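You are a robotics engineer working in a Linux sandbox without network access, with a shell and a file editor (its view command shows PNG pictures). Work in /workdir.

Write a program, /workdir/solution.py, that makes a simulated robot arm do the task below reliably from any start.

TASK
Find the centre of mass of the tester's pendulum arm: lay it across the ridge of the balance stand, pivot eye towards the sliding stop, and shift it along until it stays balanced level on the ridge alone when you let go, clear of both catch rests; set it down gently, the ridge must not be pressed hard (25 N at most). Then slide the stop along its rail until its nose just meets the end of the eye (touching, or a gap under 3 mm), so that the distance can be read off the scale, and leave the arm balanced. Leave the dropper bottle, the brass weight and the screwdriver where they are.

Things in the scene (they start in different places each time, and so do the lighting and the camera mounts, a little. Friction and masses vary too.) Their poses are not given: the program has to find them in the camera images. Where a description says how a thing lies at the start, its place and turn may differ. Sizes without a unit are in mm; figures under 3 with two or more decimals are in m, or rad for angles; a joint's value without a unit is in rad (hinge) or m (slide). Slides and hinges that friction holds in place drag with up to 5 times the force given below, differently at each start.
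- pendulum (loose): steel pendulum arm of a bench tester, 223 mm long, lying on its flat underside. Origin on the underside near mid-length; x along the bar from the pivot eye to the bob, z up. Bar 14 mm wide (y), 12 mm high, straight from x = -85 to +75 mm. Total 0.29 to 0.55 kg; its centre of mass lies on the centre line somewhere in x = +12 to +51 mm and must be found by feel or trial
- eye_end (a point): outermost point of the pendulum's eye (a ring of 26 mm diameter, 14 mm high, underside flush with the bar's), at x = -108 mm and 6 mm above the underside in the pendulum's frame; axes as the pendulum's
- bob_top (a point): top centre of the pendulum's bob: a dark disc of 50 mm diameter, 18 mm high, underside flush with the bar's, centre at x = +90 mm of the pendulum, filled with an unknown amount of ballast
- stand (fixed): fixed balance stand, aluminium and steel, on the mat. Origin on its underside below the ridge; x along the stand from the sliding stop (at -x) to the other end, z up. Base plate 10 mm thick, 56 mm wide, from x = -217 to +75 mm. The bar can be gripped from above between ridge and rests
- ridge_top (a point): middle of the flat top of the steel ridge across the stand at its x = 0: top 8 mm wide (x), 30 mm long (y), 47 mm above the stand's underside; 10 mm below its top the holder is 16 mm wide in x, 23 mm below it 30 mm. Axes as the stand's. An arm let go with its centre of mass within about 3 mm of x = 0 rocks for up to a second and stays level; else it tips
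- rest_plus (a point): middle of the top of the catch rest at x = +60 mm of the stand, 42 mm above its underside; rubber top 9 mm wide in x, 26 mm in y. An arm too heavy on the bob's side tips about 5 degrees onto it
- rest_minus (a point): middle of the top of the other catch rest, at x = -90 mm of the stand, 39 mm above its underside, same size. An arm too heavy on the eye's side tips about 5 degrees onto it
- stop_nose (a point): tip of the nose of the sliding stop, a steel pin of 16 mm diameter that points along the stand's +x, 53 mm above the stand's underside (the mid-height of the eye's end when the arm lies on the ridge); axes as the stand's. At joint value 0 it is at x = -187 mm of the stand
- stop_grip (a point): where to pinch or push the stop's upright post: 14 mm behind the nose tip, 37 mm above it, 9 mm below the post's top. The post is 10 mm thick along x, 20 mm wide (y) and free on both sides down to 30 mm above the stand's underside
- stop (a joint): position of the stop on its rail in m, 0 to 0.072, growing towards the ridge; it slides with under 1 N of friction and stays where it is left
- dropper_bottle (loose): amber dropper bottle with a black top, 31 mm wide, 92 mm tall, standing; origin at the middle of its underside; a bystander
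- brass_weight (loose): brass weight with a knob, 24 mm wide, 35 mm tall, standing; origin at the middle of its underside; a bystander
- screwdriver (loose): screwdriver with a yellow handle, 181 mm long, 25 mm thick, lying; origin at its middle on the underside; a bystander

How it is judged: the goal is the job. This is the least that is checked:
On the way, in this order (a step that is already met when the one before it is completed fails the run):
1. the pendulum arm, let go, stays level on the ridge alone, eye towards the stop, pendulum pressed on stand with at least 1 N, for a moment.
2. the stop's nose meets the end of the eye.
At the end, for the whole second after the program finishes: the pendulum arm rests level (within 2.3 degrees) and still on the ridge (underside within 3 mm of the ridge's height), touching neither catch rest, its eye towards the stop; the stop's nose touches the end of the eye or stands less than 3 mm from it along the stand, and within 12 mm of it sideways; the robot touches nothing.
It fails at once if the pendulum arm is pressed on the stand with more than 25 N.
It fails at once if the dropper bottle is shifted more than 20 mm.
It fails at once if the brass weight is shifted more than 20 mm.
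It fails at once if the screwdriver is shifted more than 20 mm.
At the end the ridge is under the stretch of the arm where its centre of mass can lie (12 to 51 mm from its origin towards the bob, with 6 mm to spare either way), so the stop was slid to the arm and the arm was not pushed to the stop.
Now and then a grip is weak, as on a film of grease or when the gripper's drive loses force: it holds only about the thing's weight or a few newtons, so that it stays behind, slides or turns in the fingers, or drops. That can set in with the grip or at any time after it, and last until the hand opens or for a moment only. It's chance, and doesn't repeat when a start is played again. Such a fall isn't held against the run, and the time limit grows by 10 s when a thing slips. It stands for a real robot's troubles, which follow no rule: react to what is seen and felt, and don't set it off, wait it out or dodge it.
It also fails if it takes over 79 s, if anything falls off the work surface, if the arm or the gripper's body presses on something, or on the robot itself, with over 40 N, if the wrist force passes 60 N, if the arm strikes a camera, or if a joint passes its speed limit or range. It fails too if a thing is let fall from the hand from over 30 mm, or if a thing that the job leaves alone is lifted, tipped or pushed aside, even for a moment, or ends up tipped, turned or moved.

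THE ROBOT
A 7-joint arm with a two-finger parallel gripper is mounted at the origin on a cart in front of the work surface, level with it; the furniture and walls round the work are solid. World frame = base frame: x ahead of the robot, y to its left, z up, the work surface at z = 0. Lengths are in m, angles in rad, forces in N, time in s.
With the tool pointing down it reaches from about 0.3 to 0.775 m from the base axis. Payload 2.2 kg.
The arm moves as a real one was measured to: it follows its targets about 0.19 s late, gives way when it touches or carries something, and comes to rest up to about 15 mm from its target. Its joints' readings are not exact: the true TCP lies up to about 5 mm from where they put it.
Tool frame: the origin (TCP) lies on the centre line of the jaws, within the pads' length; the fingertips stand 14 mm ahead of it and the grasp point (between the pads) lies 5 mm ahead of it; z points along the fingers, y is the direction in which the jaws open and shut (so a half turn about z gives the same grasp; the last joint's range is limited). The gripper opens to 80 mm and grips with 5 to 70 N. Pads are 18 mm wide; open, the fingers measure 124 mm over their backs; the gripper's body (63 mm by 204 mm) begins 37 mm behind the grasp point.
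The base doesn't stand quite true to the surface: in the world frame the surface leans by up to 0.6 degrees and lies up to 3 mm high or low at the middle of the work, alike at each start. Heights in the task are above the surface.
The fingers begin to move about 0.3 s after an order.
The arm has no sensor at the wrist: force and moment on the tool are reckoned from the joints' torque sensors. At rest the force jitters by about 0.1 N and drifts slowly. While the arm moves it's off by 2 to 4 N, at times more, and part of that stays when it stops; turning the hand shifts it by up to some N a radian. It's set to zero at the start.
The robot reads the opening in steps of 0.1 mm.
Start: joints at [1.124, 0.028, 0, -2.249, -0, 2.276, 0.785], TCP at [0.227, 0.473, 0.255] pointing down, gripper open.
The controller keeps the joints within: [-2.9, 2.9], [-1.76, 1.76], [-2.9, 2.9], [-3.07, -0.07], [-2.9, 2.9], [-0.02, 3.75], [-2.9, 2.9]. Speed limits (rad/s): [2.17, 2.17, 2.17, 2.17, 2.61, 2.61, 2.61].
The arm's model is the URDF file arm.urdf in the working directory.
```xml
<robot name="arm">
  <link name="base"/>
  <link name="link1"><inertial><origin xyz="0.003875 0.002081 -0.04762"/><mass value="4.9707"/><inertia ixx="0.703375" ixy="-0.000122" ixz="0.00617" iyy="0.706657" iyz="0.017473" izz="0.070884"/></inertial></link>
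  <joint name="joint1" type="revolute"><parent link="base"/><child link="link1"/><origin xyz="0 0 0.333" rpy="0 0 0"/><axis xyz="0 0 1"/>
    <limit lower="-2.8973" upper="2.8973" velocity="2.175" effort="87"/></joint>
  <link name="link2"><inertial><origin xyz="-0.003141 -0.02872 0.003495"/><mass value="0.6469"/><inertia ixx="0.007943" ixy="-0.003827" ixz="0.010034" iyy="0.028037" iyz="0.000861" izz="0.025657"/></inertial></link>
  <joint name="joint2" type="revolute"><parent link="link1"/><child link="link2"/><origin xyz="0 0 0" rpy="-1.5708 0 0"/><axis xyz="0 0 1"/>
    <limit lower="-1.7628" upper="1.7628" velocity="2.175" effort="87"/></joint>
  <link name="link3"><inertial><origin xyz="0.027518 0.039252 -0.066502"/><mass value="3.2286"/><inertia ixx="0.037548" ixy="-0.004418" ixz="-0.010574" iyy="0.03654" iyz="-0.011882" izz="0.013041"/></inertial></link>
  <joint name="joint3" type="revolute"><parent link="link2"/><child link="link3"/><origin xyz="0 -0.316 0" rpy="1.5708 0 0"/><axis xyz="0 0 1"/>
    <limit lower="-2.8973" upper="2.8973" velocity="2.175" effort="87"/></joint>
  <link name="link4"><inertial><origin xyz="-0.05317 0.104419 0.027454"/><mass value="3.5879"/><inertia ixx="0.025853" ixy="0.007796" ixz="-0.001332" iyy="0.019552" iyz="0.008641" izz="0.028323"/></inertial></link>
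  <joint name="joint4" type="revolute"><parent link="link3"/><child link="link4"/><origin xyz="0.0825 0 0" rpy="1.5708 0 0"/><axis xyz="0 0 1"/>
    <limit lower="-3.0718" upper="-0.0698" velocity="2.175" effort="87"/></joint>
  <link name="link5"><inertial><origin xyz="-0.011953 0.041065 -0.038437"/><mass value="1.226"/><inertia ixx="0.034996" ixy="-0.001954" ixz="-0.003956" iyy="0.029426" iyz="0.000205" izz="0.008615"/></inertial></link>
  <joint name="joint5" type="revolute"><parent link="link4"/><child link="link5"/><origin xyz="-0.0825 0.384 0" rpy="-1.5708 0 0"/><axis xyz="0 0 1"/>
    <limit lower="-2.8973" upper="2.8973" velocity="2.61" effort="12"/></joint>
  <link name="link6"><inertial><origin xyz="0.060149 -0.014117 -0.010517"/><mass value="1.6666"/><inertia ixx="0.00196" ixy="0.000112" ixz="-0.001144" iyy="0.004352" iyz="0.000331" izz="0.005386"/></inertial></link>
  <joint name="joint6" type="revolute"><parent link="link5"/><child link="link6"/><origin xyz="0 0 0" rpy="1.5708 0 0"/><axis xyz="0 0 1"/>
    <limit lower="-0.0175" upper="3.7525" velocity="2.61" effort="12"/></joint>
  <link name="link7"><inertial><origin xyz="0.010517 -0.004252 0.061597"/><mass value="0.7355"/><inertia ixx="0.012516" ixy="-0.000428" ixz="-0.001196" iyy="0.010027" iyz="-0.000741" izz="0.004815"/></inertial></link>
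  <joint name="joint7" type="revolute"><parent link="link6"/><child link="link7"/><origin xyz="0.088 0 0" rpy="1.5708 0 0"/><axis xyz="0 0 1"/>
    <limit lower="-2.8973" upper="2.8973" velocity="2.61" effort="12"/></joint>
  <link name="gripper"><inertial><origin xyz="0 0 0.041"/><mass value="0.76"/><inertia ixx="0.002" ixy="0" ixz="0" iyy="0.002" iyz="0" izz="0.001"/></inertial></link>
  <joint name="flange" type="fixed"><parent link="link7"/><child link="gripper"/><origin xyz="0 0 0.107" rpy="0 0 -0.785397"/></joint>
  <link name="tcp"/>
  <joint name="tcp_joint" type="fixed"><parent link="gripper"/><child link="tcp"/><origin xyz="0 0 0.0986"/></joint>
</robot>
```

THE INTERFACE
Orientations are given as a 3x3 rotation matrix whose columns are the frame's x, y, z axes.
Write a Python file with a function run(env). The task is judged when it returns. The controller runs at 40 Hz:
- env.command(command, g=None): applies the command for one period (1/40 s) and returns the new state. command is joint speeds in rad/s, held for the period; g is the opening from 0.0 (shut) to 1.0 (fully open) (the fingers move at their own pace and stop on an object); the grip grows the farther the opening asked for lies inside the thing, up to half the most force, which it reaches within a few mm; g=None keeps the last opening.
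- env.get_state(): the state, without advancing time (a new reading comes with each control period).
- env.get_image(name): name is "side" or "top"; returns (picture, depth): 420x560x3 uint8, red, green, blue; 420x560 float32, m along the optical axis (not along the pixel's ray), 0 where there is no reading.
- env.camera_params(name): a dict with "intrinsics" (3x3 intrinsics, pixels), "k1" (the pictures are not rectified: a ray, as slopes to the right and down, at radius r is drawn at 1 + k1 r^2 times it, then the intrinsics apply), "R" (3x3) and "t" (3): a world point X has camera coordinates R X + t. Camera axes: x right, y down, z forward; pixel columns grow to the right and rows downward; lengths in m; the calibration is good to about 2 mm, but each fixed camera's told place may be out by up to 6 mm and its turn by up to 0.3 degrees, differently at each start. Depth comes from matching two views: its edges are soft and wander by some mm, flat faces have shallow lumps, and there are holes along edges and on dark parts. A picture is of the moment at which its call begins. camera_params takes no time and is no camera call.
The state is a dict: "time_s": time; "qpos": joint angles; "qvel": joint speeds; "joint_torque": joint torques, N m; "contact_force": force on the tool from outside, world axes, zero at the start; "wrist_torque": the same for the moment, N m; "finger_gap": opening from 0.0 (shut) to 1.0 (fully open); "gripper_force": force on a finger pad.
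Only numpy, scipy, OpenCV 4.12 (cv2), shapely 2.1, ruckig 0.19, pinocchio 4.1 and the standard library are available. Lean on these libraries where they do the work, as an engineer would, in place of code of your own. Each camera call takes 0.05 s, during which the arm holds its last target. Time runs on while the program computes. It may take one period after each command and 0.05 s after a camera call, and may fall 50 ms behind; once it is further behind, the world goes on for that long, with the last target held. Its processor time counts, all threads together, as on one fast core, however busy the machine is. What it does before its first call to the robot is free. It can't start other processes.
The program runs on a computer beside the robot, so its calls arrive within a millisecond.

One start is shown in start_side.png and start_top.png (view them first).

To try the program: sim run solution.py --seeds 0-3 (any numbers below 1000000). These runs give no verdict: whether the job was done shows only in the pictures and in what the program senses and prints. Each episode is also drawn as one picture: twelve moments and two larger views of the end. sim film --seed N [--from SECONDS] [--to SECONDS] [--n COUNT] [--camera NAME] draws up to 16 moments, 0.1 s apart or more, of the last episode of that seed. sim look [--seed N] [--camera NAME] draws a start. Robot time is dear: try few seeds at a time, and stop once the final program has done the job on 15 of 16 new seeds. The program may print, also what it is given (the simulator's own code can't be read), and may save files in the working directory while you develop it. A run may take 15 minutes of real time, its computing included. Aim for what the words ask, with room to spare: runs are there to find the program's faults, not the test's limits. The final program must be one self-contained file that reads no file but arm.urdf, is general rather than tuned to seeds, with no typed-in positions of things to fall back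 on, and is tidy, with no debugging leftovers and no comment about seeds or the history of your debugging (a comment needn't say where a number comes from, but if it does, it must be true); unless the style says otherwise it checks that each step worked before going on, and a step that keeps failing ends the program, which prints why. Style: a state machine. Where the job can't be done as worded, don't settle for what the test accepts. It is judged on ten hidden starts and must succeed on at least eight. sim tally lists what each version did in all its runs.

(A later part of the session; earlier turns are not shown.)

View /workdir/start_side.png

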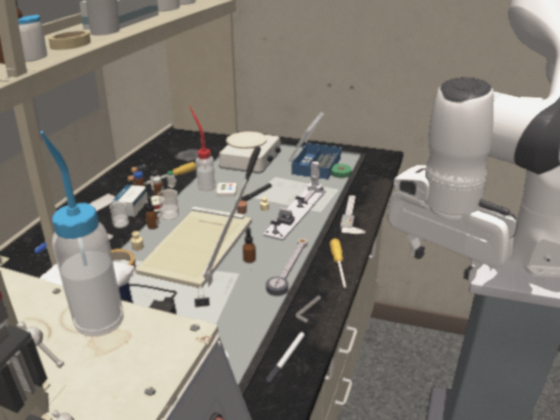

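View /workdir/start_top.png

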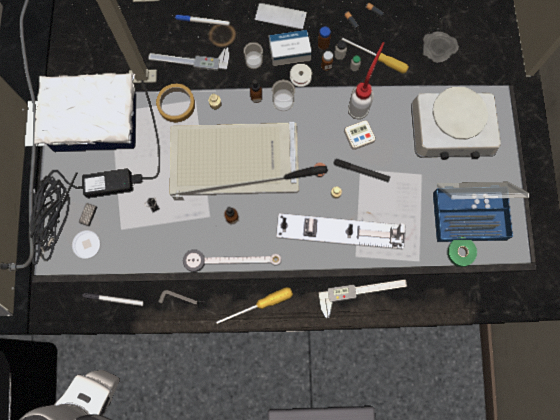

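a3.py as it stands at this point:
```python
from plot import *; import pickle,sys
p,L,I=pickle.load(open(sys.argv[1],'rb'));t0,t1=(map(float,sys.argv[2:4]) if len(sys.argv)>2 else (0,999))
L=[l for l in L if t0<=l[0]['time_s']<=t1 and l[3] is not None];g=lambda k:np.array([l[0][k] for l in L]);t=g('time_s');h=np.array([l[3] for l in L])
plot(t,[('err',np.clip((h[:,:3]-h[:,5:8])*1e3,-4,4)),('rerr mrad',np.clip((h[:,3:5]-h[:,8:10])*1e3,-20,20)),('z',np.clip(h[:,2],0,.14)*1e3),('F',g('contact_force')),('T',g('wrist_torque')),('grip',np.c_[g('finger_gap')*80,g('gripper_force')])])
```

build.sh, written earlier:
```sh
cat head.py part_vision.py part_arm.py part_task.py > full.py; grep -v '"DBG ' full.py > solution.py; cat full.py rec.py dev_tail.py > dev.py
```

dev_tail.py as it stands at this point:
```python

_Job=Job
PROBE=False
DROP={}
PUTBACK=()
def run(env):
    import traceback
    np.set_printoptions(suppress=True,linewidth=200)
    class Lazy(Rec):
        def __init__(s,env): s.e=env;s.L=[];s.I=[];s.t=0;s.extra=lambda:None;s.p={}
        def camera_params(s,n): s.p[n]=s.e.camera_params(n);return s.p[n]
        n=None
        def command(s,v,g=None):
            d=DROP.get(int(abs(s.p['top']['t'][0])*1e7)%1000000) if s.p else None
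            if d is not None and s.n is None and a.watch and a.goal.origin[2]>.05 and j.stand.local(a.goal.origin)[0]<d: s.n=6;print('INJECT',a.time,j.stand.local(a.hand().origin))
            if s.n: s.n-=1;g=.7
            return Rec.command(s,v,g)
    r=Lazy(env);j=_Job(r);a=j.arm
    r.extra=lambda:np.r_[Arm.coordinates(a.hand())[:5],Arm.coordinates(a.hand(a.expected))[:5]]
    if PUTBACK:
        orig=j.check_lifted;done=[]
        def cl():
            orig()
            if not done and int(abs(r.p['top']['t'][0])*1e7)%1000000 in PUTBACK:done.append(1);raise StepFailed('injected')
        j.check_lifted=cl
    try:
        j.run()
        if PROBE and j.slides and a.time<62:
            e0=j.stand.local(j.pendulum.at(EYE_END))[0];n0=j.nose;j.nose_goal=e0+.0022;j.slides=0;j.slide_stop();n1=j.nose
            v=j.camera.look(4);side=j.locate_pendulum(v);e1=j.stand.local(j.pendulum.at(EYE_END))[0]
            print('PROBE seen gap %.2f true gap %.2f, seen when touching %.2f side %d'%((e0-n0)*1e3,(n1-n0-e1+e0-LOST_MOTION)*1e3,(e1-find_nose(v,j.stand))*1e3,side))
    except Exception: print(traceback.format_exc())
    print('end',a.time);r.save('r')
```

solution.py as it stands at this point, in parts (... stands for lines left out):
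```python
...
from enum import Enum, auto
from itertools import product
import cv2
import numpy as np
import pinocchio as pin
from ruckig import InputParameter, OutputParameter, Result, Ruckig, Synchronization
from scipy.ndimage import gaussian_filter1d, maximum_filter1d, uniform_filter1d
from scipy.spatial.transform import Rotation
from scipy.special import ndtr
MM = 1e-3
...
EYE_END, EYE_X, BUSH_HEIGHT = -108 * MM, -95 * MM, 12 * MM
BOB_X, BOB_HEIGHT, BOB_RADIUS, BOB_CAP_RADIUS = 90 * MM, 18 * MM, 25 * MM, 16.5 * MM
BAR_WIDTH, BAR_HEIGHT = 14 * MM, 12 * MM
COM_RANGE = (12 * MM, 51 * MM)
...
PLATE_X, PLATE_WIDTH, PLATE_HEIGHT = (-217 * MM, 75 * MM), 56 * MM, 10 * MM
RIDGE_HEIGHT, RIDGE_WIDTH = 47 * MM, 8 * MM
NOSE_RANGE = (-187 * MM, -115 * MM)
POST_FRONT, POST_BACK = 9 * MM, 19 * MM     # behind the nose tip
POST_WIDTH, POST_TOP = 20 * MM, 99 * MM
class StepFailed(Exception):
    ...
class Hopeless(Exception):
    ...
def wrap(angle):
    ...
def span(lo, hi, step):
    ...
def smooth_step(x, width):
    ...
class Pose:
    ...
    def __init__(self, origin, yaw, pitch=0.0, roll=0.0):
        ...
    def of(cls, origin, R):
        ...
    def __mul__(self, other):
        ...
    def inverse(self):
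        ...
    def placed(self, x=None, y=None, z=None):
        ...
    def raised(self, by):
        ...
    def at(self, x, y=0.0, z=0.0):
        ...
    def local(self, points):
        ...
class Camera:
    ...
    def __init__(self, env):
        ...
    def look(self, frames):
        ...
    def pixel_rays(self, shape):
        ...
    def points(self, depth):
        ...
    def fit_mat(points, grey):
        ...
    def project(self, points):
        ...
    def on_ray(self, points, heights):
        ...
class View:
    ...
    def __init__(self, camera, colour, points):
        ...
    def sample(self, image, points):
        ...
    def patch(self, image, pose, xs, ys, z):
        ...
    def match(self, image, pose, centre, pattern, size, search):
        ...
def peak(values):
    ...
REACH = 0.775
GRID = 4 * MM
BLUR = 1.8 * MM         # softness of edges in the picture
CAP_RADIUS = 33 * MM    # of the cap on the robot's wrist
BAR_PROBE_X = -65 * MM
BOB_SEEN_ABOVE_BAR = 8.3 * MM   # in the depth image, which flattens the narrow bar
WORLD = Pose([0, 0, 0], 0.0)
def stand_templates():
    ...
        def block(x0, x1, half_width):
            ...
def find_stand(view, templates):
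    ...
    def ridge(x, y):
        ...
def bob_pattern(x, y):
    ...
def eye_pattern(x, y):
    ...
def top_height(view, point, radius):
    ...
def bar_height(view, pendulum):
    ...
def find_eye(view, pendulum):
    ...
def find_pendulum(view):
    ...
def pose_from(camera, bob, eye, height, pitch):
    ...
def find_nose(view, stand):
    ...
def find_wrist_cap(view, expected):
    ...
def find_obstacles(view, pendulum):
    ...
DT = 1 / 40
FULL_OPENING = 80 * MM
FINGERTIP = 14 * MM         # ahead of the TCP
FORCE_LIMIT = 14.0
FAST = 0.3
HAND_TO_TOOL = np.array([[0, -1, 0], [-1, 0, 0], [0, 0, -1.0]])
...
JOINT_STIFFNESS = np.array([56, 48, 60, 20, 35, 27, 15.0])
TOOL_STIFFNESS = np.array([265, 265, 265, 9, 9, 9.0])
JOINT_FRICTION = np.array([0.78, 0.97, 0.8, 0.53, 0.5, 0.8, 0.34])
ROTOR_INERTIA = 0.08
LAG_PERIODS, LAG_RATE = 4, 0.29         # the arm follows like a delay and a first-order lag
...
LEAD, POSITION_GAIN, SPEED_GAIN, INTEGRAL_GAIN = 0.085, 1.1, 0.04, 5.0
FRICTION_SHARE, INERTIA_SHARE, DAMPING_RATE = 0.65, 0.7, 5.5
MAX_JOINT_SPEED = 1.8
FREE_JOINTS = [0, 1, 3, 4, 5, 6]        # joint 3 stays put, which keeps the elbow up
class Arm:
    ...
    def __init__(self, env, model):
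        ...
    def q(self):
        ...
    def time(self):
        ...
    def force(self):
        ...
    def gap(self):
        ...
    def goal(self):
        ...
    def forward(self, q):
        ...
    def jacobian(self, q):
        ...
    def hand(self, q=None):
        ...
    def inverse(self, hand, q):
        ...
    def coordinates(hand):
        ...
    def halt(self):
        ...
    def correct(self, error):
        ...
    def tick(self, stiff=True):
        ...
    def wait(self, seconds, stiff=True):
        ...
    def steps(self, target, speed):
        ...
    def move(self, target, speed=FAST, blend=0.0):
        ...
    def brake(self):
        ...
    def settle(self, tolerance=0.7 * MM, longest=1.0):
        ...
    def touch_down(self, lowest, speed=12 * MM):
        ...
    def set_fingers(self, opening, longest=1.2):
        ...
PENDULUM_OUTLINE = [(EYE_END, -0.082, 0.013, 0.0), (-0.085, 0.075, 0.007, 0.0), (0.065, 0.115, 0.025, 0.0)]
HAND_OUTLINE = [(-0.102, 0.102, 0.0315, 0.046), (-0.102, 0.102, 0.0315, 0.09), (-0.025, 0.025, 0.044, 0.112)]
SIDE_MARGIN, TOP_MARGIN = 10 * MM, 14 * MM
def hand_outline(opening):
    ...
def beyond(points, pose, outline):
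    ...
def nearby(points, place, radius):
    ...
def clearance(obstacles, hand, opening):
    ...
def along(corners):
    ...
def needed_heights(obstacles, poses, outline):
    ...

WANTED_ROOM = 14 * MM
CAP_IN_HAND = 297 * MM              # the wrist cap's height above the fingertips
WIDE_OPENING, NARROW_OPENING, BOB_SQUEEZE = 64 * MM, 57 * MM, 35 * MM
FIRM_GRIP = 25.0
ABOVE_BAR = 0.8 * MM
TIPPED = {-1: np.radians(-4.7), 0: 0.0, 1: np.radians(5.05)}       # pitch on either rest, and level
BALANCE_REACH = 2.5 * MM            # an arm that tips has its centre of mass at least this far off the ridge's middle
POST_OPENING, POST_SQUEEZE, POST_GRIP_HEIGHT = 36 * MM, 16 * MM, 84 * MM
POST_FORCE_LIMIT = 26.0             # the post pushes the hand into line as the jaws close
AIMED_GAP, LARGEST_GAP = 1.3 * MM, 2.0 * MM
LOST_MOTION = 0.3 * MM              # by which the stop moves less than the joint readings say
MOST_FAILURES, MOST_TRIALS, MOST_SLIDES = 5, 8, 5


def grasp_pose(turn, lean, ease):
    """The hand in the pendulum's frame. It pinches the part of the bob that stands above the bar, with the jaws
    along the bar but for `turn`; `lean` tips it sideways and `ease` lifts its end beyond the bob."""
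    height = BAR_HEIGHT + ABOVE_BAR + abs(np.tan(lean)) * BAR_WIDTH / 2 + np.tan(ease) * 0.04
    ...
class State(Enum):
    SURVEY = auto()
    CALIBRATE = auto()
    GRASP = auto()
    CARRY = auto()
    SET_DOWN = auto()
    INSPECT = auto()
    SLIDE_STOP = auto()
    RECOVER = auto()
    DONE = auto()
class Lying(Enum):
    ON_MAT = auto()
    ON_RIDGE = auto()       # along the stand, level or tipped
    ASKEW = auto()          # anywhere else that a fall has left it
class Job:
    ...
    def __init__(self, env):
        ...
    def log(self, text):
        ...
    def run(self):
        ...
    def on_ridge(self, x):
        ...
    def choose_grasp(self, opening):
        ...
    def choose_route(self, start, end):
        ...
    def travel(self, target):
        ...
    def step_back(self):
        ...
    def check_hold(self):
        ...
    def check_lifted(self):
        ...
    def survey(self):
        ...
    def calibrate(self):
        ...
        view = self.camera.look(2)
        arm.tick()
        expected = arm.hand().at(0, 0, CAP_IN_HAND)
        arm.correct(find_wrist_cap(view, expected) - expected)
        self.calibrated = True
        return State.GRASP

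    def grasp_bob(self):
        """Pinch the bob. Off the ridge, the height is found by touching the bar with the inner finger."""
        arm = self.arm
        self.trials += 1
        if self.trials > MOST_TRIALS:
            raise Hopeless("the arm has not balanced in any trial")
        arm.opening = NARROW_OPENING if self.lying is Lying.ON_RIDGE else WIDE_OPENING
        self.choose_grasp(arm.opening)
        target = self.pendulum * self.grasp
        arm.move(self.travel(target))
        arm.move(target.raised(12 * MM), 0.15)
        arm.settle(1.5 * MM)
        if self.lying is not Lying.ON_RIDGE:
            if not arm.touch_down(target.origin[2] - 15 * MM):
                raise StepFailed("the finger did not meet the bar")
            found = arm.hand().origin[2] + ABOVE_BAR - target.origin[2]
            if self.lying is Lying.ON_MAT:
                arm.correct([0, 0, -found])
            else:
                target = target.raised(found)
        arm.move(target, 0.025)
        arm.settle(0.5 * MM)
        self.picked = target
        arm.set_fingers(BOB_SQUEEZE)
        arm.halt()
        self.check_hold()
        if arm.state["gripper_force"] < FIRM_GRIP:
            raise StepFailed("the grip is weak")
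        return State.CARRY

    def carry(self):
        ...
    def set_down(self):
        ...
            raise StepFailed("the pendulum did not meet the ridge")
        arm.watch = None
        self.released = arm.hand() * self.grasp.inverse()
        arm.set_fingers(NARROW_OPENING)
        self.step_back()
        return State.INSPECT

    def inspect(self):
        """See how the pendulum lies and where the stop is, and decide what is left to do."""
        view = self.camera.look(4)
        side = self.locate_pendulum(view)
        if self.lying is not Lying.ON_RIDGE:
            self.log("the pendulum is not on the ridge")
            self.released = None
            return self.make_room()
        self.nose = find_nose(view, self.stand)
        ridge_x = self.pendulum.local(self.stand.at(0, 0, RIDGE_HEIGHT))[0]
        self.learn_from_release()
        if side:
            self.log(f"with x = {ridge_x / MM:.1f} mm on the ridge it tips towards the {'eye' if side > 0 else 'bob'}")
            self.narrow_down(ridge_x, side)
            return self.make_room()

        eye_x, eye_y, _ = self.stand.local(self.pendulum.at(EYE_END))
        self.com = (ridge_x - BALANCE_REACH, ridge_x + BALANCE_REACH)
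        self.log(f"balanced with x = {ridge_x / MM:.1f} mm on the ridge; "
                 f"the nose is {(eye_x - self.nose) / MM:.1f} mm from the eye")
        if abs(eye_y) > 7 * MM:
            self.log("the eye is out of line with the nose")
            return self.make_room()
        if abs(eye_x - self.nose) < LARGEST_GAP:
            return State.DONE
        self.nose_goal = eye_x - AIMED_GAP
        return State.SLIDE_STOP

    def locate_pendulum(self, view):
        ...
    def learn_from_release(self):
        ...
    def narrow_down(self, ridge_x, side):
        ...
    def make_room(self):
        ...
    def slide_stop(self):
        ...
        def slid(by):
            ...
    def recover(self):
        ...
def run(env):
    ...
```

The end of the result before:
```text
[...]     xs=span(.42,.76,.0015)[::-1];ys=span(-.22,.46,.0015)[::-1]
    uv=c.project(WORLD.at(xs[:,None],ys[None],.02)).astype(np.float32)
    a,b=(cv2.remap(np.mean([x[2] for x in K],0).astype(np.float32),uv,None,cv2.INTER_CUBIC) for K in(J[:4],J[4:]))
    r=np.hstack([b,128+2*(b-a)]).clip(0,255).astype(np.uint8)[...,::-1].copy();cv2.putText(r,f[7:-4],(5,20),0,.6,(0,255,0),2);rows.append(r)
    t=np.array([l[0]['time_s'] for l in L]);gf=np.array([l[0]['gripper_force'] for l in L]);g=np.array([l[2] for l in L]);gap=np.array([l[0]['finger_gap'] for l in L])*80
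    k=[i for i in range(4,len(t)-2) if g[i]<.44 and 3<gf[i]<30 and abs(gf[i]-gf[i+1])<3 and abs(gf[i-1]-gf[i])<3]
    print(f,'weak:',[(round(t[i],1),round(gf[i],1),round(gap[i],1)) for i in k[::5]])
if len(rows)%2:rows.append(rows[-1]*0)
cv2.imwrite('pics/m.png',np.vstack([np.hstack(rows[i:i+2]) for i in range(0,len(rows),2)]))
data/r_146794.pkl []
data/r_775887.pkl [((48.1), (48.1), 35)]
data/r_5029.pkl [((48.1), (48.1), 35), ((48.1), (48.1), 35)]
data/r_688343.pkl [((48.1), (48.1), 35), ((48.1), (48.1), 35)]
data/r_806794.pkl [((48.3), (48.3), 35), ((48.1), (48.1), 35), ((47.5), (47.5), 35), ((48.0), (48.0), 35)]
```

```bash
cd /workdir && python a3.py data/r_806794.pkl 25.5 31; python - <<'E'
import pickle,numpy as np
np.set_printoptions(suppress=True,linewidth=200,precision=2)
p,L,I=pickle.load(open('data/r_806794.pkl','rb'))
for t0,t1 in((26.0,28.6),):
  for l in L[::2]:
    s=l[0]
    if t0<s['time_s']<t1: print(round(s['time_s'],2),round(s['finger_gap']*80,1),round(s['gripper_force'],1),np.array(s['contact_force']),l[3][:3]*1e3,np.degrees(l[3][4]).round(2))
E
```

View /workdir/pics/m.png

```text
26.02 57.0 0.0 [-0.23  0.61  0.66] [586.82  94.23  89.14] 5.02
26.07 57.0 0.0 [-0.2   0.89  0.39] [586.55  94.08  85.24] 5.02
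26.12 57.0 0.0 [-0.09  0.96  0.48] [586.36  93.96  82.04] 5.01
26.18 57.0 0.0 [-0.15  1.11  0.49] [586.28  94.01  79.62] 5.0
26.23 57.0 0.0 [-0.04  1.36  0.73] [586.22  94.17  78.  ] 5.0
26.27 57.0 0.0 [0.03 1.55 0.54] [586.13  94.36  77.  ] 5.0
26.32 57.0 0.0 [0.04 1.3  0.44] [586.04  94.48  76.34] 5.02
26.38 57.0 0.0 [-0.12  1.23  0.42] [586.04  94.48  76.03] 5.02
26.43 57.0 0.0 [0.28 1.2  0.45] [586.17  94.46  76.06] 5.02
26.48 57.0 0.0 [0.32 1.15 0.84] [586.4   94.53  76.23] 5.03
26.52 57.0 0.0 [0.29 1.21 0.77] [586.49  94.54  76.09] 5.04
26.57 57.0 0.0 [0.45 1.49 0.86] [586.48  94.52  75.4 ] 5.05
26.62 57.0 0.0 [0.41 1.58 0.86] [586.48  94.48  74.46] 5.05
26.68 57.0 0.0 [0.52 1.8  0.84] [586.47  94.46  73.4 ] 5.05
26.73 57.0 0.0 [0.34 1.65 0.86] [586.42  94.52  72.24] 5.05
26.77 57.0 0.0 [0.21 1.7  1.2 ] [586.35  94.59  70.98] 5.04
26.82 57.0 0.0 [0.38 1.63 1.12] [586.33  94.65  69.64] 5.05
26.88 57.0 0.0 [0.35 1.71 1.4 ] [586.33  94.68  68.25] 5.05
26.93 57.0 0.0 [0.12 1.27 0.94] [586.39  94.65  66.85] 5.05
26.98 57.0 0.0 [0.24 1.12 0.77] [586.51  94.58  65.67] 5.04
27.02 57.0 0.0 [0.37 1.06 0.96] [586.67  94.59  65.11] 5.04
27.07 57.0 0.0 [0.12 0.98 1.09] [586.86  94.64  64.99] 5.04
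27.12 57.0 0.0 [0.02 1.06 1.02] [586.96  94.69  64.89] 5.05
27.18 57.0 0.0 [-0.19  0.74  0.93] [586.92  94.76  64.69] 5.06
27.23 57.0 0.0 [-0.28  0.9   1.17] [586.88  94.73  64.46] 5.06
27.27 57.0 0.0 [-0.1   0.78  1.22] [586.87  94.71  64.3 ] 5.05
27.32 57.0 0.0 [-0.13  0.77  1.29] [586.89  94.72  64.26] 5.05
27.38 57.0 0.0 [-0.22  0.78  1.29] [586.92  94.7   64.29] 5.05
27.43 57.0 0.0 [-0.17  0.83  1.21] [586.93  94.7   64.29] 5.06
27.48 57.0 0.0 [-0.1   0.83  1.3 ] [586.92  94.72  64.28] 5.05
27.52 54.9 0.0 [-0.11  0.78  1.29] [586.93  94.71  64.3 ] 5.06
27.57 50.9 0.0 [-0.21  0.89  1.26] [586.93  94.71  64.29] 5.05
27.62 47.7 35.0 [-0.11 -0.24  1.23] [586.92  94.71  64.29] 5.06
27.68 47.5 35.0 [-0.05 -0.01  1.44] [586.93  94.7   64.22] 5.05
27.73 47.5 35.0 [-0.11 -0.25  1.55] [586.92  94.74  64.2 ] 5.06
27.77 47.5 35.0 [-0.03 -0.16  1.59] [586.91  94.7   64.19] 5.05
27.82 47.5 35.0 [-0.48 -0.27  0.84] [586.93  94.73  64.22] 5.05
27.88 47.5 35.0 [-0.45  0.46 -0.67] [587.07  94.75  64.33] 5.06
27.93 47.5 34.9 [-0.44  0.53 -1.6 ] [587.19  94.76  64.42] 5.06
27.98 47.5 34.9 [-0.2   0.59 -2.89] [587.25  94.76  64.53] 5.06
28.02 47.5 34.9 [ 0.14  0.67 -2.74] [587.28  94.78  64.59] 5.06
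28.07 47.5 34.9 [ 0.29  0.33 -3.54] [587.23  94.77  64.58] 5.06
28.12 47.5 34.9 [ 0.17 -0.05 -4.57] [587.14  94.96  64.73] 5.07
28.18 47.5 34.9 [-0.03  0.26 -4.43] [587.    95.82  65.06] 5.05
28.23 47.5 34.9 [-0.42 -0.21 -4.54] [587.07  97.02  65.59] 4.76
28.27 47.5 34.9 [ 0.44 -0.14 -3.88] [587.44  98.    66.31] 4.08
28.32 47.5 34.9 [ 0.51  0.1  -3.31] [587.97  98.72  67.06] 3.16
28.38 47.5 34.9 [ 0.47 -0.1  -3.93] [588.27  99.3   67.56] 2.31
28.43 47.5 34.9 [ 0.16 -0.61 -3.57] [588.01  99.88  67.61] 1.67
28.48 47.5 34.9 [ 0.09 -0.39 -3.89] [587.45 100.38  67.42] 1.26
28.52 47.5 34.9 [-0.14 -0.39 -4.35] [587.04 100.76  67.26] 0.98
28.57 47.5 34.9 [ 0.61 -0.62 -4.09] [587.07 100.98  67.33] 0.75
```

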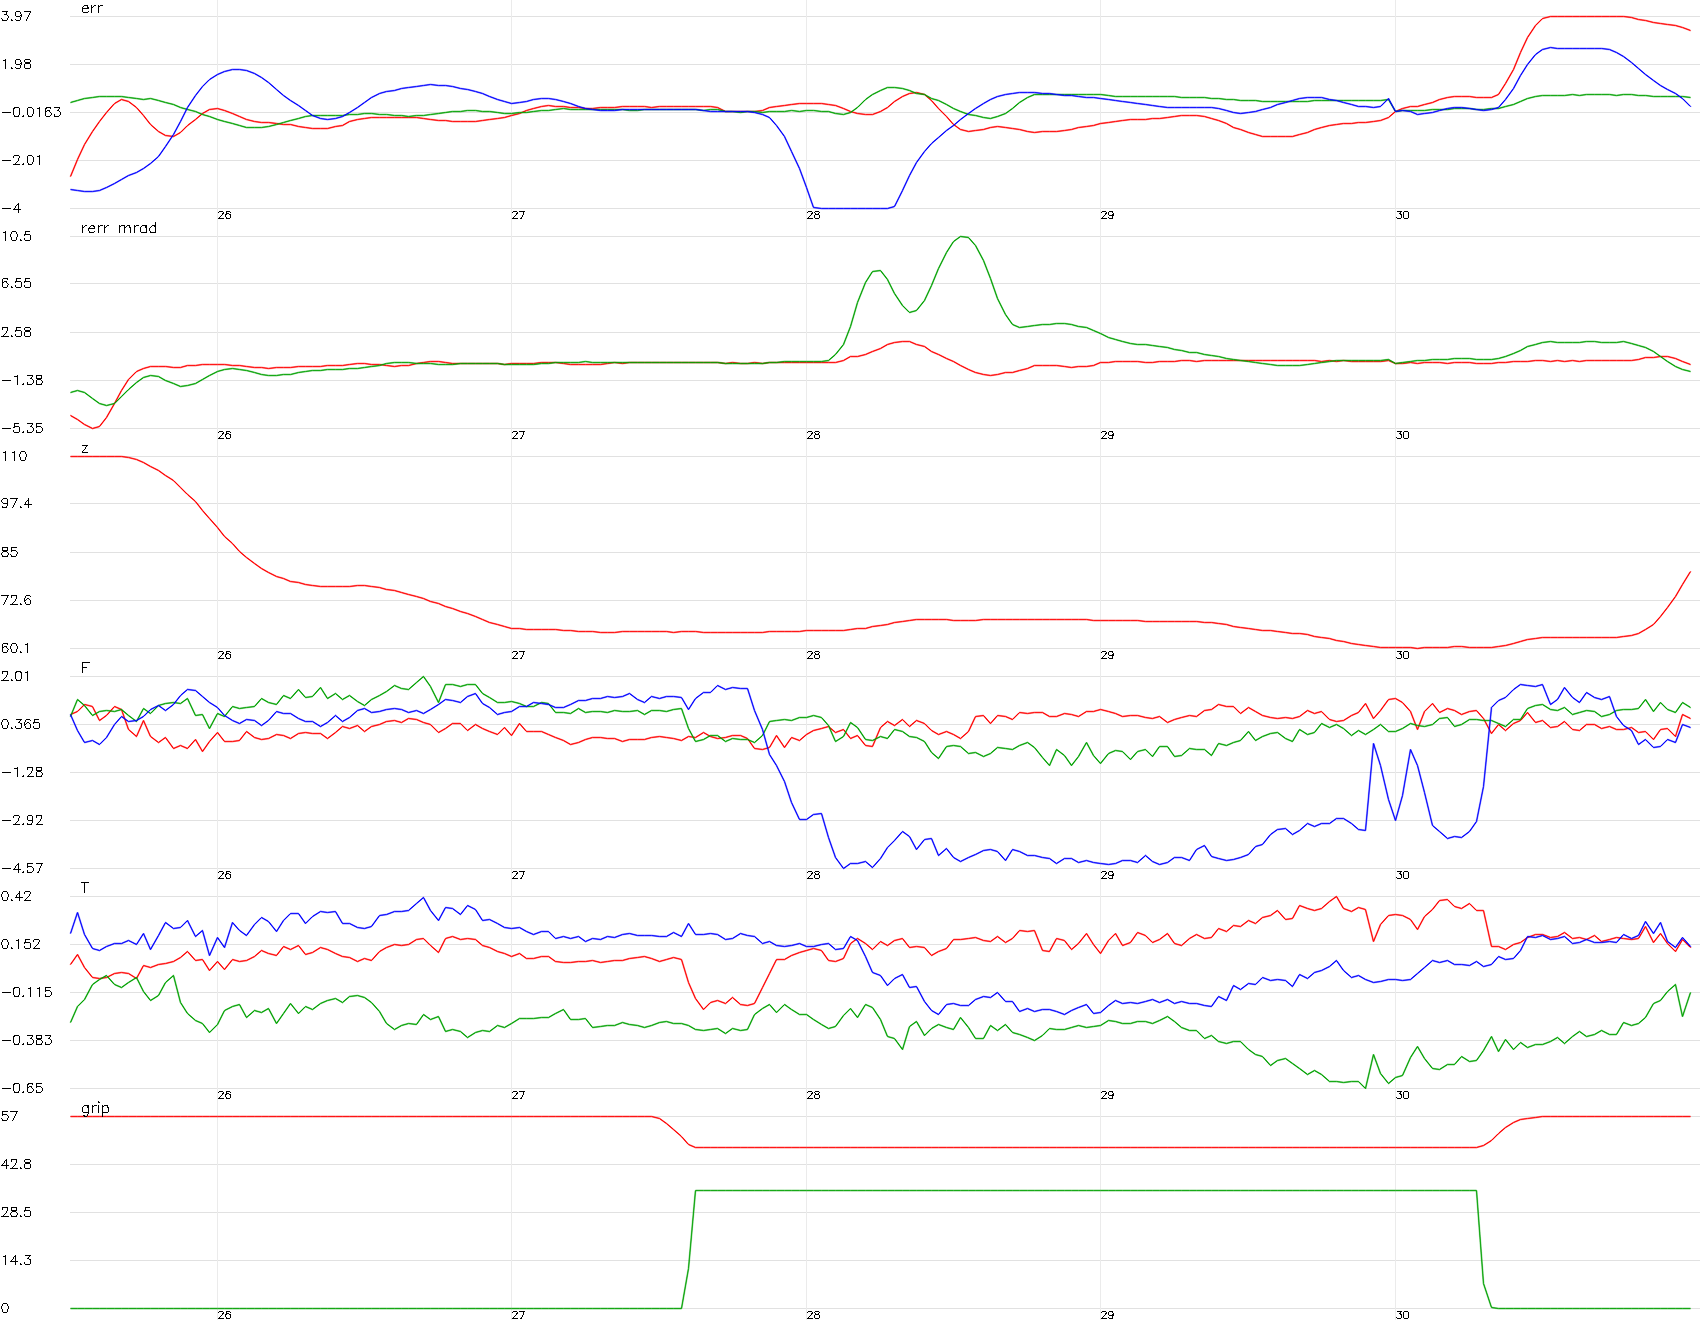

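```bash
cd /workdir && cat > g2.py <<'E'
exec(open('solution.py').read())
import pickle,sys
for f in sys.argv[1:]:
    p,L,I=pickle.load(open(f,'rb'))
    class E:
        J=[]
        def camera_params(s,n): return p[n]
        def get_image(s,n): return s.J.pop(0)[2:]
    e=E();e.J=list(I[:4]);c=Camera(e);c.look(4)
    ts=sorted(set(i[0] for i in I))
    for t in ts[1:]:
        K=[i for i in I if i[0]==t]
        if len(K)<4: continue
        out=[]
        for k in K:
            e.J=[k];b,ey,pi=find_pendulum(c.look(1));out.append((np.degrees(pi),b[2]*1e3,ey[0]*1e3))
        print(f,round(t,1),np.round(np.array(out).T,1).tolist())
E
python g2.py data/r_806794.pkl data/r_688343.pkl data/r_5029.pkl; grep -n "def grasp_bob" -A42 part_task.py; grep -n "def inspect" -A75 part_task.py
```

```text
data/r_806794.pkl 16.2 [[-4.8, -4.9, -4.5, -5.1], [62.3, 60.7, 63.1, 61.7], [582.1, 582.4, 582.0, 582.2]]
data/r_806794.pkl 24.1 [[3.3, 3.1, 3.1, 4.3], [67.6, 67.7, 67.8, 69.1], [573.8, 573.6, 573.7, 573.1]]
data/r_806794.pkl 32.4 [[-5.3, -5.2, -5.7, -4.9], [61.5, 61.0, 61.4, 61.4], [580.5, 580.7, 580.4, 580.4]]
data/r_806794.pkl 40.2 [[-0.4, -0.5, 0.2, -0.6], [65.1, 65.6, 66.3, 65.2], [575.9, 575.5, 575.3, 575.8]]
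data/r_806794.pkl 49.3 [[-0.6, -0.3, -0.4, 0.1], [66.0, 64.7, 65.2, 66.4], [575.7, 576.0, 575.8, 575.6]]
data/r_688343.pkl 14.9 [[-4.6, -5.0, -4.4, -4.8], [62.7, 62.9, 63.8, 62.5], [578.4, 578.4, 578.2, 578.5]]
data/r_688343.pkl 22.9 [[-2.9, -1.2, -1.8, -1.0], [65.3, 68.0, 65.8, 66.8], [573.6, 572.9, 573.0, 572.5]]
data/r_688343.pkl 32.2 [[-0.6, -0.5, -0.4, -0.5], [67.6, 68.1, 68.1, 67.8], [572.3, 572.0, 572.0, 572.0]]
data/r_5029.pkl 15.3 [[-5.2, -4.7, -5.2, -4.8], [61.4, 63.1, 61.0, 62.5], [614.9, 614.5, 615.0, 614.6]]
data/r_5029.pkl 23.1 [[-0.8, -1.0, -0.4, 0.3], [66.7, 66.6, 66.1, 67.5], [610.2, 610.6, 610.5, 610.1]]
data/r_5029.pkl 32.0 [[-0.7, -0.7, -1.0, -0.9], [66.0, 67.0, 66.1, 65.2], [610.5, 610.2, 610.5, 610.7]]
data/r_5029.pkl 38.5 [[-0.4, -0.5, -1.5, -0.4], [66.1, 66.1, 66.5, 66.6], [610.4, 610.5, 610.4, 610.3]]
255:    def grasp_bob(self):
256-        """Pinch the bob. Off the ridge, the height is found by touching the bar with the inner finger."""
257-        arm = self.arm
258-        self.trials += 1
259-        if self.trials > MOST_TRIALS:
260-            raise Hopeless("the arm has not balanced in any trial")
261-        arm.opening = NARROW_OPENING if self.lying is Lying.ON_RIDGE else WIDE_OPENING
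262-        self.choose_grasp(arm.opening)
263-        target = self.pendulum * self.grasp
264-        arm.move(self.travel(target))
265-        arm.move(target.raised(12 * MM), 0.15)
266-        arm.settle(1.5 * MM)
267-        if self.lying is not Lying.ON_RIDGE:
268-            if not arm.touch_down(target.origin[2] - 15 * MM):
269-                raise StepFailed("the finger did not meet the bar")
270-            found = arm.hand().origin[2] + ABOVE_BAR - target.origin[2]
271-            self.log(f"DBG touch {found / MM:.1f}")
272-            if self.lying is Lying.ON_MAT:
273-                arm.correct([0, 0, -found])
274-            else:
275-                target = target.raised(found)
276-        arm.move(target, 0.025)
277-        arm.settle(0.5 * MM)
278-        self.picked = target
279-        arm.set_fingers(BOB_SQUEEZE)
280-        self.log(f"DBG grip {arm.gap / MM:.1f} {arm.state['gripper_force']:.1f} {np.round((arm.hand().origin - target.origin) / MM, 1)}")
281-        arm.halt()
282-        self.check_hold()
283-        if arm.state["gripper_force"] < FIRM_GRIP:
284-            raise StepFailed("the grip is weak")
285-        return State.CARRY
286-
287-    def carry(self):
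288-        """Lift the pendulum and bring its trial point just above the ridge."""
289-        arm = self.arm
290-        target = self.on_ridge(self.trial) * self.grasp
291-        arm.watch = self.check_hold
292-        if self.lying is Lying.ON_RIDGE:
293-            arm.move(arm.goal.raised(8 * MM), 0.05, blend=2 * MM)
294-            arm.move(target.raised(7 * MM), 0.05)
295-        else:
296-            level = Pose(self.picked.origin, self.pendulum.yaw) * self.grasp.placed(0, 0, 0)
297-            route = self.choose_route(level, target)
320:    def inspect(self):
321-        """See how the pendulum lies and where the stop is, and decide what is left to do."""
322-        view = self.camera.look(4)
323-        side = self.locate_pendulum(view)
324-        if self.lying is not Lying.ON_RIDGE:
325-            self.log("the pendulum is not on the ridge")
326-            self.released = None
327-            return self.make_room()
328-        self.nose = find_nose(view, self.stand)
329-        ridge_x = self.pendulum.local(self.stand.at(0, 0, RIDGE_HEIGHT))[0]
330-        self.learn_from_release()
331-        if side:
332-            self.log(f"with x = {ridge_x / MM:.1f} mm on the ridge it tips towards the {'eye' if side > 0 else 'bob'}")
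333-            self.narrow_down(ridge_x, side)
334-            return self.make_room()
335-
336-        eye_x, eye_y, _ = self.stand.local(self.pendulum.at(EYE_END))
337-        self.com = (ridge_x - BALANCE_REACH, ridge_x + BALANCE_REACH)
338-        self.log(f"balanced with x = {ridge_x / MM:.1f} mm on the ridge; "
339-                 f"the nose is {(eye_x - self.nose) / MM:.1f} mm from the eye")
340-        self.log(f"DBG nose {self.nose / MM:.2f} eye {eye_x / MM:.2f} {eye_y / MM:.1f}")
341-        if abs(eye_y) > 7 * MM:
342-            self.log("the eye is out of line with the nose")
343-            return self.make_room()
344-        if abs(eye_x - self.nose) < LARGEST_GAP:
345-            return State.DONE
346-        self.nose_goal = eye_x - AIMED_GAP
347-        return State.SLIDE_STOP
348-
349-    def locate_pendulum(self, view):
350-        """Update the pendulum's pose. On the ridge, returns 0 if it is level, -1 for bob down, 1 for eye down."""
351-        bob, eye, pitch = find_pendulum(view)
352-        side = min(TIPPED, key=lambda s: abs(TIPPED[s] - pitch))
353-        eye = self.camera.on_ray(eye, bob[2] - np.sin(pitch) * (BOB_X - EYE_X) + BUSH_HEIGHT - BOB_HEIGHT)
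354-        (bob_x, bob_y, _), (eye_x, eye_y, _) = self.stand.local(bob), self.stand.local(eye)
355-        seated_height = RIDGE_HEIGHT + BOB_HEIGHT + np.sin(TIPPED[side]) * (bob_x + side * RIDGE_WIDTH / 2)
356-        self.log(f"DBG bob {np.round(self.stand.local(bob) / MM, 1)} eye {np.round(self.stand.local(eye) / MM, 1)} pitch {np.degrees(pitch):.1f} dz {(bob[2] - seated_height) / MM:.1f}")
357-        if (0.025 < bob_x < 0.09 and eye_x < bob_x and max(abs(bob_y), abs(eye_y)) < 0.018
358-                and abs(bob[2] - seated_height) < 7 * MM and abs(pitch) < np.radians(8)):
359-            self.lying, self.pendulum = Lying.ON_RIDGE, pose_from(self.camera, bob, eye, seated_height, TIPPED[side])
360-        elif bob[2] < BOB_HEIGHT + 6 * MM and abs(pitch) < np.radians(2):
361-            self.lying, self.pendulum = Lying.ON_MAT, pose_from(self.camera, bob, eye, BOB_HEIGHT, 0.0)
362-        else:
363-            self.lying, self.pendulum = Lying.ASKEW, pose_from(self.camera, bob, eye, bob[2], pitch)
364-        return side
365-
366-    def learn_from_release(self):
367-        """The jaws centre the bob and the ridge sets its height, so where it was left shows the readings' error."""
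368-        if self.released is None:
369-            return
370-        lengthways = (self.pendulum.at(BOB_X) - self.released.at(BOB_X)) @ self.stand.R[:, 0]
371-        upwards = RIDGE_HEIGHT - self.released.origin[2]
372-        self.log(f"DBG learn {lengthways / MM:.1f} {upwards / MM:.1f}")
373-        if abs(lengthways) < 7 * MM:
374-            self.arm.correct(lengthways * self.stand.R[:, 0])
375-        if abs(upwards) < 2.5 * MM and self.grasp.pitch == 0:
376-            self.arm.correct([0, 0, upwards])
377-        self.released = None
378-
379-    def narrow_down(self, ridge_x, side):
380-        """Halve the stretch where the centre of mass can be; reopen it if the trials contradict each other."""
381-        lo, hi = self.com
382-        edge = ridge_x - side * BALANCE_REACH
383-        lo, hi = (lo, min(hi, edge)) if side > 0 else (max(lo, edge), hi)
384-        self.com = (lo, hi) if lo <= hi else tuple(sorted((edge, edge - side * BALANCE_REACH)))
385-
386-    def make_room(self):
387-        """Go on to another trial, but first draw the stop back if the eye could run into it."""
388-        self.nose_goal = EYE_END - COM_RANGE[1] - 0.015
389-        return State.SLIDE_STOP if self.nose > self.nose_goal + 7 * MM else State.GRASP
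390-
391-    def slide_stop(self):
392-        """Pinch the post from the sides and slide it by the distance that was seen."""
393-        arm = self.arm
394-        self.slides += 1
395-        if self.slides > MOST_SLIDES:
```

```bash
cd /workdir && cp solution.py v2.py && python - <<'E'
s=open('part_task.py').read()
def rep(a,b):
    global s
    assert s.count(a)==1,a
    s=s.replace(a,b)
rep('''"""Pinch the bob. Off the ridge, the height is found by touching the bar with the inner finger."""''',
'''"""Pinch the bob. Unless the bar would rock, the height is found by touching it with the inner finger."""''')
rep('''        if self.lying is not Lying.ON_RIDGE:
            if not arm.touch_down(target''','''        if self.lying is not Lying.ON_RIDGE or self.pendulum.pitch < 0:
            if not arm.touch_down(target''')
rep('''            if self.lying is Lying.ON_MAT:
                arm.correct([0, 0, -found])
            else:
                target = target.raised(found)
''','''            if self.lying is Lying.ASKEW:
                target = target.raised(found)
            else:
                arm.correct([0, 0, -found])
''')
rep('''        view = self.camera.look(4)
        side = self.locate_pendulum(view)
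''','''        for _ in range(MOST_LOOKS):
            view = self.camera.look(4)
            side, rocking = self.locate_pendulum(view)
            if not rocking:
                break
            self.arm.wait(0.5)
''')
rep('''        """Update the pendulum's pose. On the ridge, returns 0 if it is level, -1 for bob down, 1 for eye down."""''',
'''        """Update the pendulum's pose. Returns the nearest way of resting on the ridge (0 level, -1 bob down,
        1 eye down) and whether it is still between two of them."""''')
rep('''        return side

''','''        return side, self.lying is Lying.ON_RIDGE and abs(pitch - TIPPED[side]) > PITCH_NOISE

''')
rep('''            self.arm.correct([0, 0, upwards])''','''            self.arm.correct([0, 0, max(upwards, -0.5 * MM)])       # an early touch may only mean that it sagged''')
rep('''BALANCE_REACH = ''','''PITCH_NOISE = np.radians(1.1)
BALANCE_REACH = ''')
rep('MOST_FAILURES, MOST_TRIALS, MOST_SLIDES = 5, 8, 5','MOST_FAILURES, MOST_TRIALS, MOST_SLIDES, MOST_LOOKS = 5, 8, 5, 3')
open('part_task.py','w').write(s)
E
sed -i 's/side=j.locate_pendulum(v)/side,_=j.locate_pendulum(v)/' dev_tail.py; sh build.sh; awk 'length>120' solution.py; sim run dev.py --seeds 202-203 2>&1 | grep -v route;  sim run dev.py --seeds 206 2>&1 | grep -v route
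```

```text
seed 202: ran (54.81 s, 0.51 s of it while the program computed)
  peaks (forces smoothed over 0.04 s; joint_speed as a share of its limit): {'wrist_N': 10.23, 'joint_speed': 0.58}
  printed:
      2.7 s  DBG grasp [0. 0. 0.] room 16.9 com [12. 51.] try 31.5
      5.5 s  DBG touch 0.7
      7.3 s  DBG grip 48.3 35.0 [ 0.5  0.2 -0.5]
      8.8 s  DBG lifted eye [-93.    0.8  12. ] sag 2.1
     13.3 s  DBG down [ 0.  -0.3 -0.5] gap 48.3
     15.6 s  DBG bob [61.5 -2.7 58.9] eye [-123.4   -1.4   71. ] pitch -5.6 dz -1.4
     15.6 s  DBG learn 1.6 0.5
     15.6 s  with x = 29.7 mm on the ridge it tips towards the bob
     15.6 s  DBG grasp [20.  0.  0.] room 14.3 com [32.2 51. ] try 41.6
     19.2 s  DBG touch -0.2
     20.9 s  DBG grip 48.3 35.0 [ 0.7 -0.1 -0.5]
     22.8 s  DBG down [-0.4  0.8  0.7] gap 48.3
     25.1 s  DBG bob [49.1  0.8 63.2] eye [-136.1    0.5   67.4] pitch -3.2 dz 1.9
     25.8 s  DBG bob [49.4  0.7 62. ] eye [-135.3    0.7   71. ] pitch -4.6 dz 0.8
     25.8 s  DBG learn -0.0 -0.7
     25.8 s  with x = 42.0 mm on the ridge it tips towards the bob
     25.8 s  DBG grasp [0. 0. 0.] room 18.2 com [44.5 51. ] try 47.7
     29.4 s  DBG touch -0.3
     31.1 s  DBG grip 48.1 35.0 [ 0.7  0.1 -0.3]
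     33.0 s  DBG down [-0.3  0.8 -0.1] gap 48.1
     35.3 s  DBG bob [40.5  1.6 70.3] eye [-143.3    1.9   49.1] pitch 4.7 dz 1.4
     35.3 s  DBG learn 0.0 0.1
     35.3 s  with x = 47.8 mm on the ridge it tips towards the eye
     35.3 s  DBG grasp [0. 0. 0.] room 28.6 com [44.5 45.3] try 44.9
     38.8 s  DBG grip 48.0 35.0 [0.3 0.1 0. ]
     41.5 s  DBG down [0.2 2.  0.3] gap 48.0
     43.9 s  DBG bob [45.5  1.4 65.3] eye [-139.8    2.4   61.6] pitch -0.7 dz 0.3
     43.9 s  DBG learn 0.2 -0.3
     43.9 s  balanced with x = 44.5 mm on the ridge; the nose is 30.9 mm from the eye
     43.9 s  DBG nose -183.48 eye -152.54 1.9
     43.9 s  DBG post room [50, 50]
     48.8 s  DBG post 19.6 35.0 [ 0.5 -0.3  0. ]
     50.9 s  DBG slid -> -153.64 F [-0.6 -2.4 -0.1]
     53.2 s  DBG bob [45.5  1.6 66.3] eye [-140.     2.2   60.3] pitch 0.0 dz 1.3
     53.2 s  balanced with x = 44.5 mm on the ridge; the nose is 1.7 mm from the eye
     53.2 s  DBG nose -154.27 eye -152.53 2.0
     53.2 s  done: the arm is balanced and the stop meets its eye
    end 53.2333
    data/r_754798.pkl
seed 203: ran (36.34 s, 0.47 s of it while the program computed)
  peaks (forces smoothed over 0.04 s; joint_speed as a share of its limit): {'wrist_N': 11.71, 'joint_speed': 0.6}
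  printed:
      2.6 s  DBG grasp [0. 0. 0.] room 35.7 com [12. 51.] try 31.5
      5.3 s  DBG touch 1.9
      7.1 s  DBG grip 48.1 35.0 [ 0.6  0.6 -0.1]
      8.6 s  DBG lifted eye [-90.8  -0.2  12. ] sag 2.7
     12.5 s  DBG down [-0.  -0.3  0.2] gap 48.1
     15.0 s  DBG bob [59.5 -1.2 63.7] eye [-125.9   -1.5   71.3] pitch -4.2 dz 3.3
     15.0 s  DBG learn -0.5 -0.2
     15.0 s  with x = 31.8 mm on the ridge it tips towards the bob
     15.0 s  DBG grasp [0. 0. 0.] room 30.8 com [34.3 51. ] try 42.6
     18.6 s  DBG touch -0.1
     20.2 s  DBG grip 48.1 35.0 [ 0.7  0.1 -0.3]
     22.2 s  DBG down [-0.5  0.5 -0.2] gap 48.1
     24.7 s  DBG bob [47.3  0.8 67.3] eye [-138.1    1.1   62.9] pitch -0.5 dz 2.3
     24.7 s  DBG learn 0.4 0.2
     24.7 s  balanced with x = 42.7 mm on the ridge; the nose is 34.1 mm from the eye
     24.7 s  DBG nose -184.85 eye -150.74 0.3
     24.7 s  DBG post room [50, 50]
     29.6 s  DBG post 19.6 35.0 [ 1.3 -0.2 -0. ]
     31.8 s  DBG slid -> -151.79 F [-2.6 -1.7  0.9]
     34.1 s  DBG bob [47.7  0.9 66. ] eye [-137.9    1.2   67.7] pitch -2.4 dz 4.6
     34.8 s  DBG bob [47.3  0.9 67.5] eye [-138.2    1.1   62.7] pitch -0.4 dz 2.5
     34.8 s  balanced with x = 42.7 mm on the ridge; the nose is 1.0 mm from the eye
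     34.8 s  DBG nose -151.70 eye -150.72 0.3
     34.8 s  done: the arm is balanced and the stop meets its eye
    end 34.775
    data/r_688343.pkl
seed 202 drawn, picture: /workdir/pics/film_72_202.png
seed 203 drawn, picture: /workdir/pics/film_72_203.png
2 run
seed 206: ran (36.03 s, 0.42 s of it while the program computed)
  peaks (forces smoothed over 0.04 s; joint_speed as a share of its limit): {'wrist_N': 11.01, 'joint_speed': 0.58}
  printed:
      2.6 s  DBG grasp [0. 0. 0.] room 11.3 com [12. 51.] try 31.5
      5.5 s  DBG touch -0.2
      7.2 s  DBG grip 48.3 35.0 [ 0.5  0.5 -0.4]
      8.8 s  DBG lifted eye [-92.7   0.2  12. ] sag 0.6
     13.7 s  DBG down [ 0.1 -0.3 -1.3] gap 48.3
     16.1 s  DBG bob [60.2 -2.1 60.8] eye [-125.    -1.6   69.7] pitch -4.6 dz 0.4
     16.1 s  DBG learn 0.1 1.3
     16.1 s  with x = 31.1 mm on the ridge it tips towards the bob
     16.1 s  DBG grasp [-10.   0.   0.] room 11.9 com [33.6 51. ] try 42.3
     19.7 s  DBG touch 0.2
     21.4 s  DBG grip 48.1 35.0 [ 0.8 -0.1 -0.3]
     23.1 s  DBG down [-0.3  0.9  3.5] gap 47.9
     25.5 s  DBG bob [48.2  1.8 66.2] eye [-137.6    1.6   58.4] pitch 0.6 dz 1.2
     25.5 s  DBG learn 0.8 -3.5
     25.5 s  balanced with x = 41.9 mm on the ridge; the nose is 28.5 mm from the eye
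     25.5 s  DBG nose -178.41 eye -149.88 1.7
     25.5 s  DBG post room [50, 50]
     30.1 s  DBG post 19.6 35.0 [ 0.8 -0.2  0.4]
     32.1 s  DBG slid -> -150.99 F [-2.6 -3.3  2.3]
     34.5 s  DBG bob [48.1  1.8 65.5] eye [-136.3    1.9   59.8] pitch -0.1 dz 0.5
     34.5 s  balanced with x = 41.9 mm on the ridge; the nose is 1.3 mm from the eye
     34.5 s  DBG nose -151.20 eye -149.91 1.8
     34.5 s  done: the arm is balanced and the stop meets its eye
    end 34.4583
    data/r_806794.pkl
seed 206 drawn, picture: /workdir/pics/film_73_206.png
1 run
```

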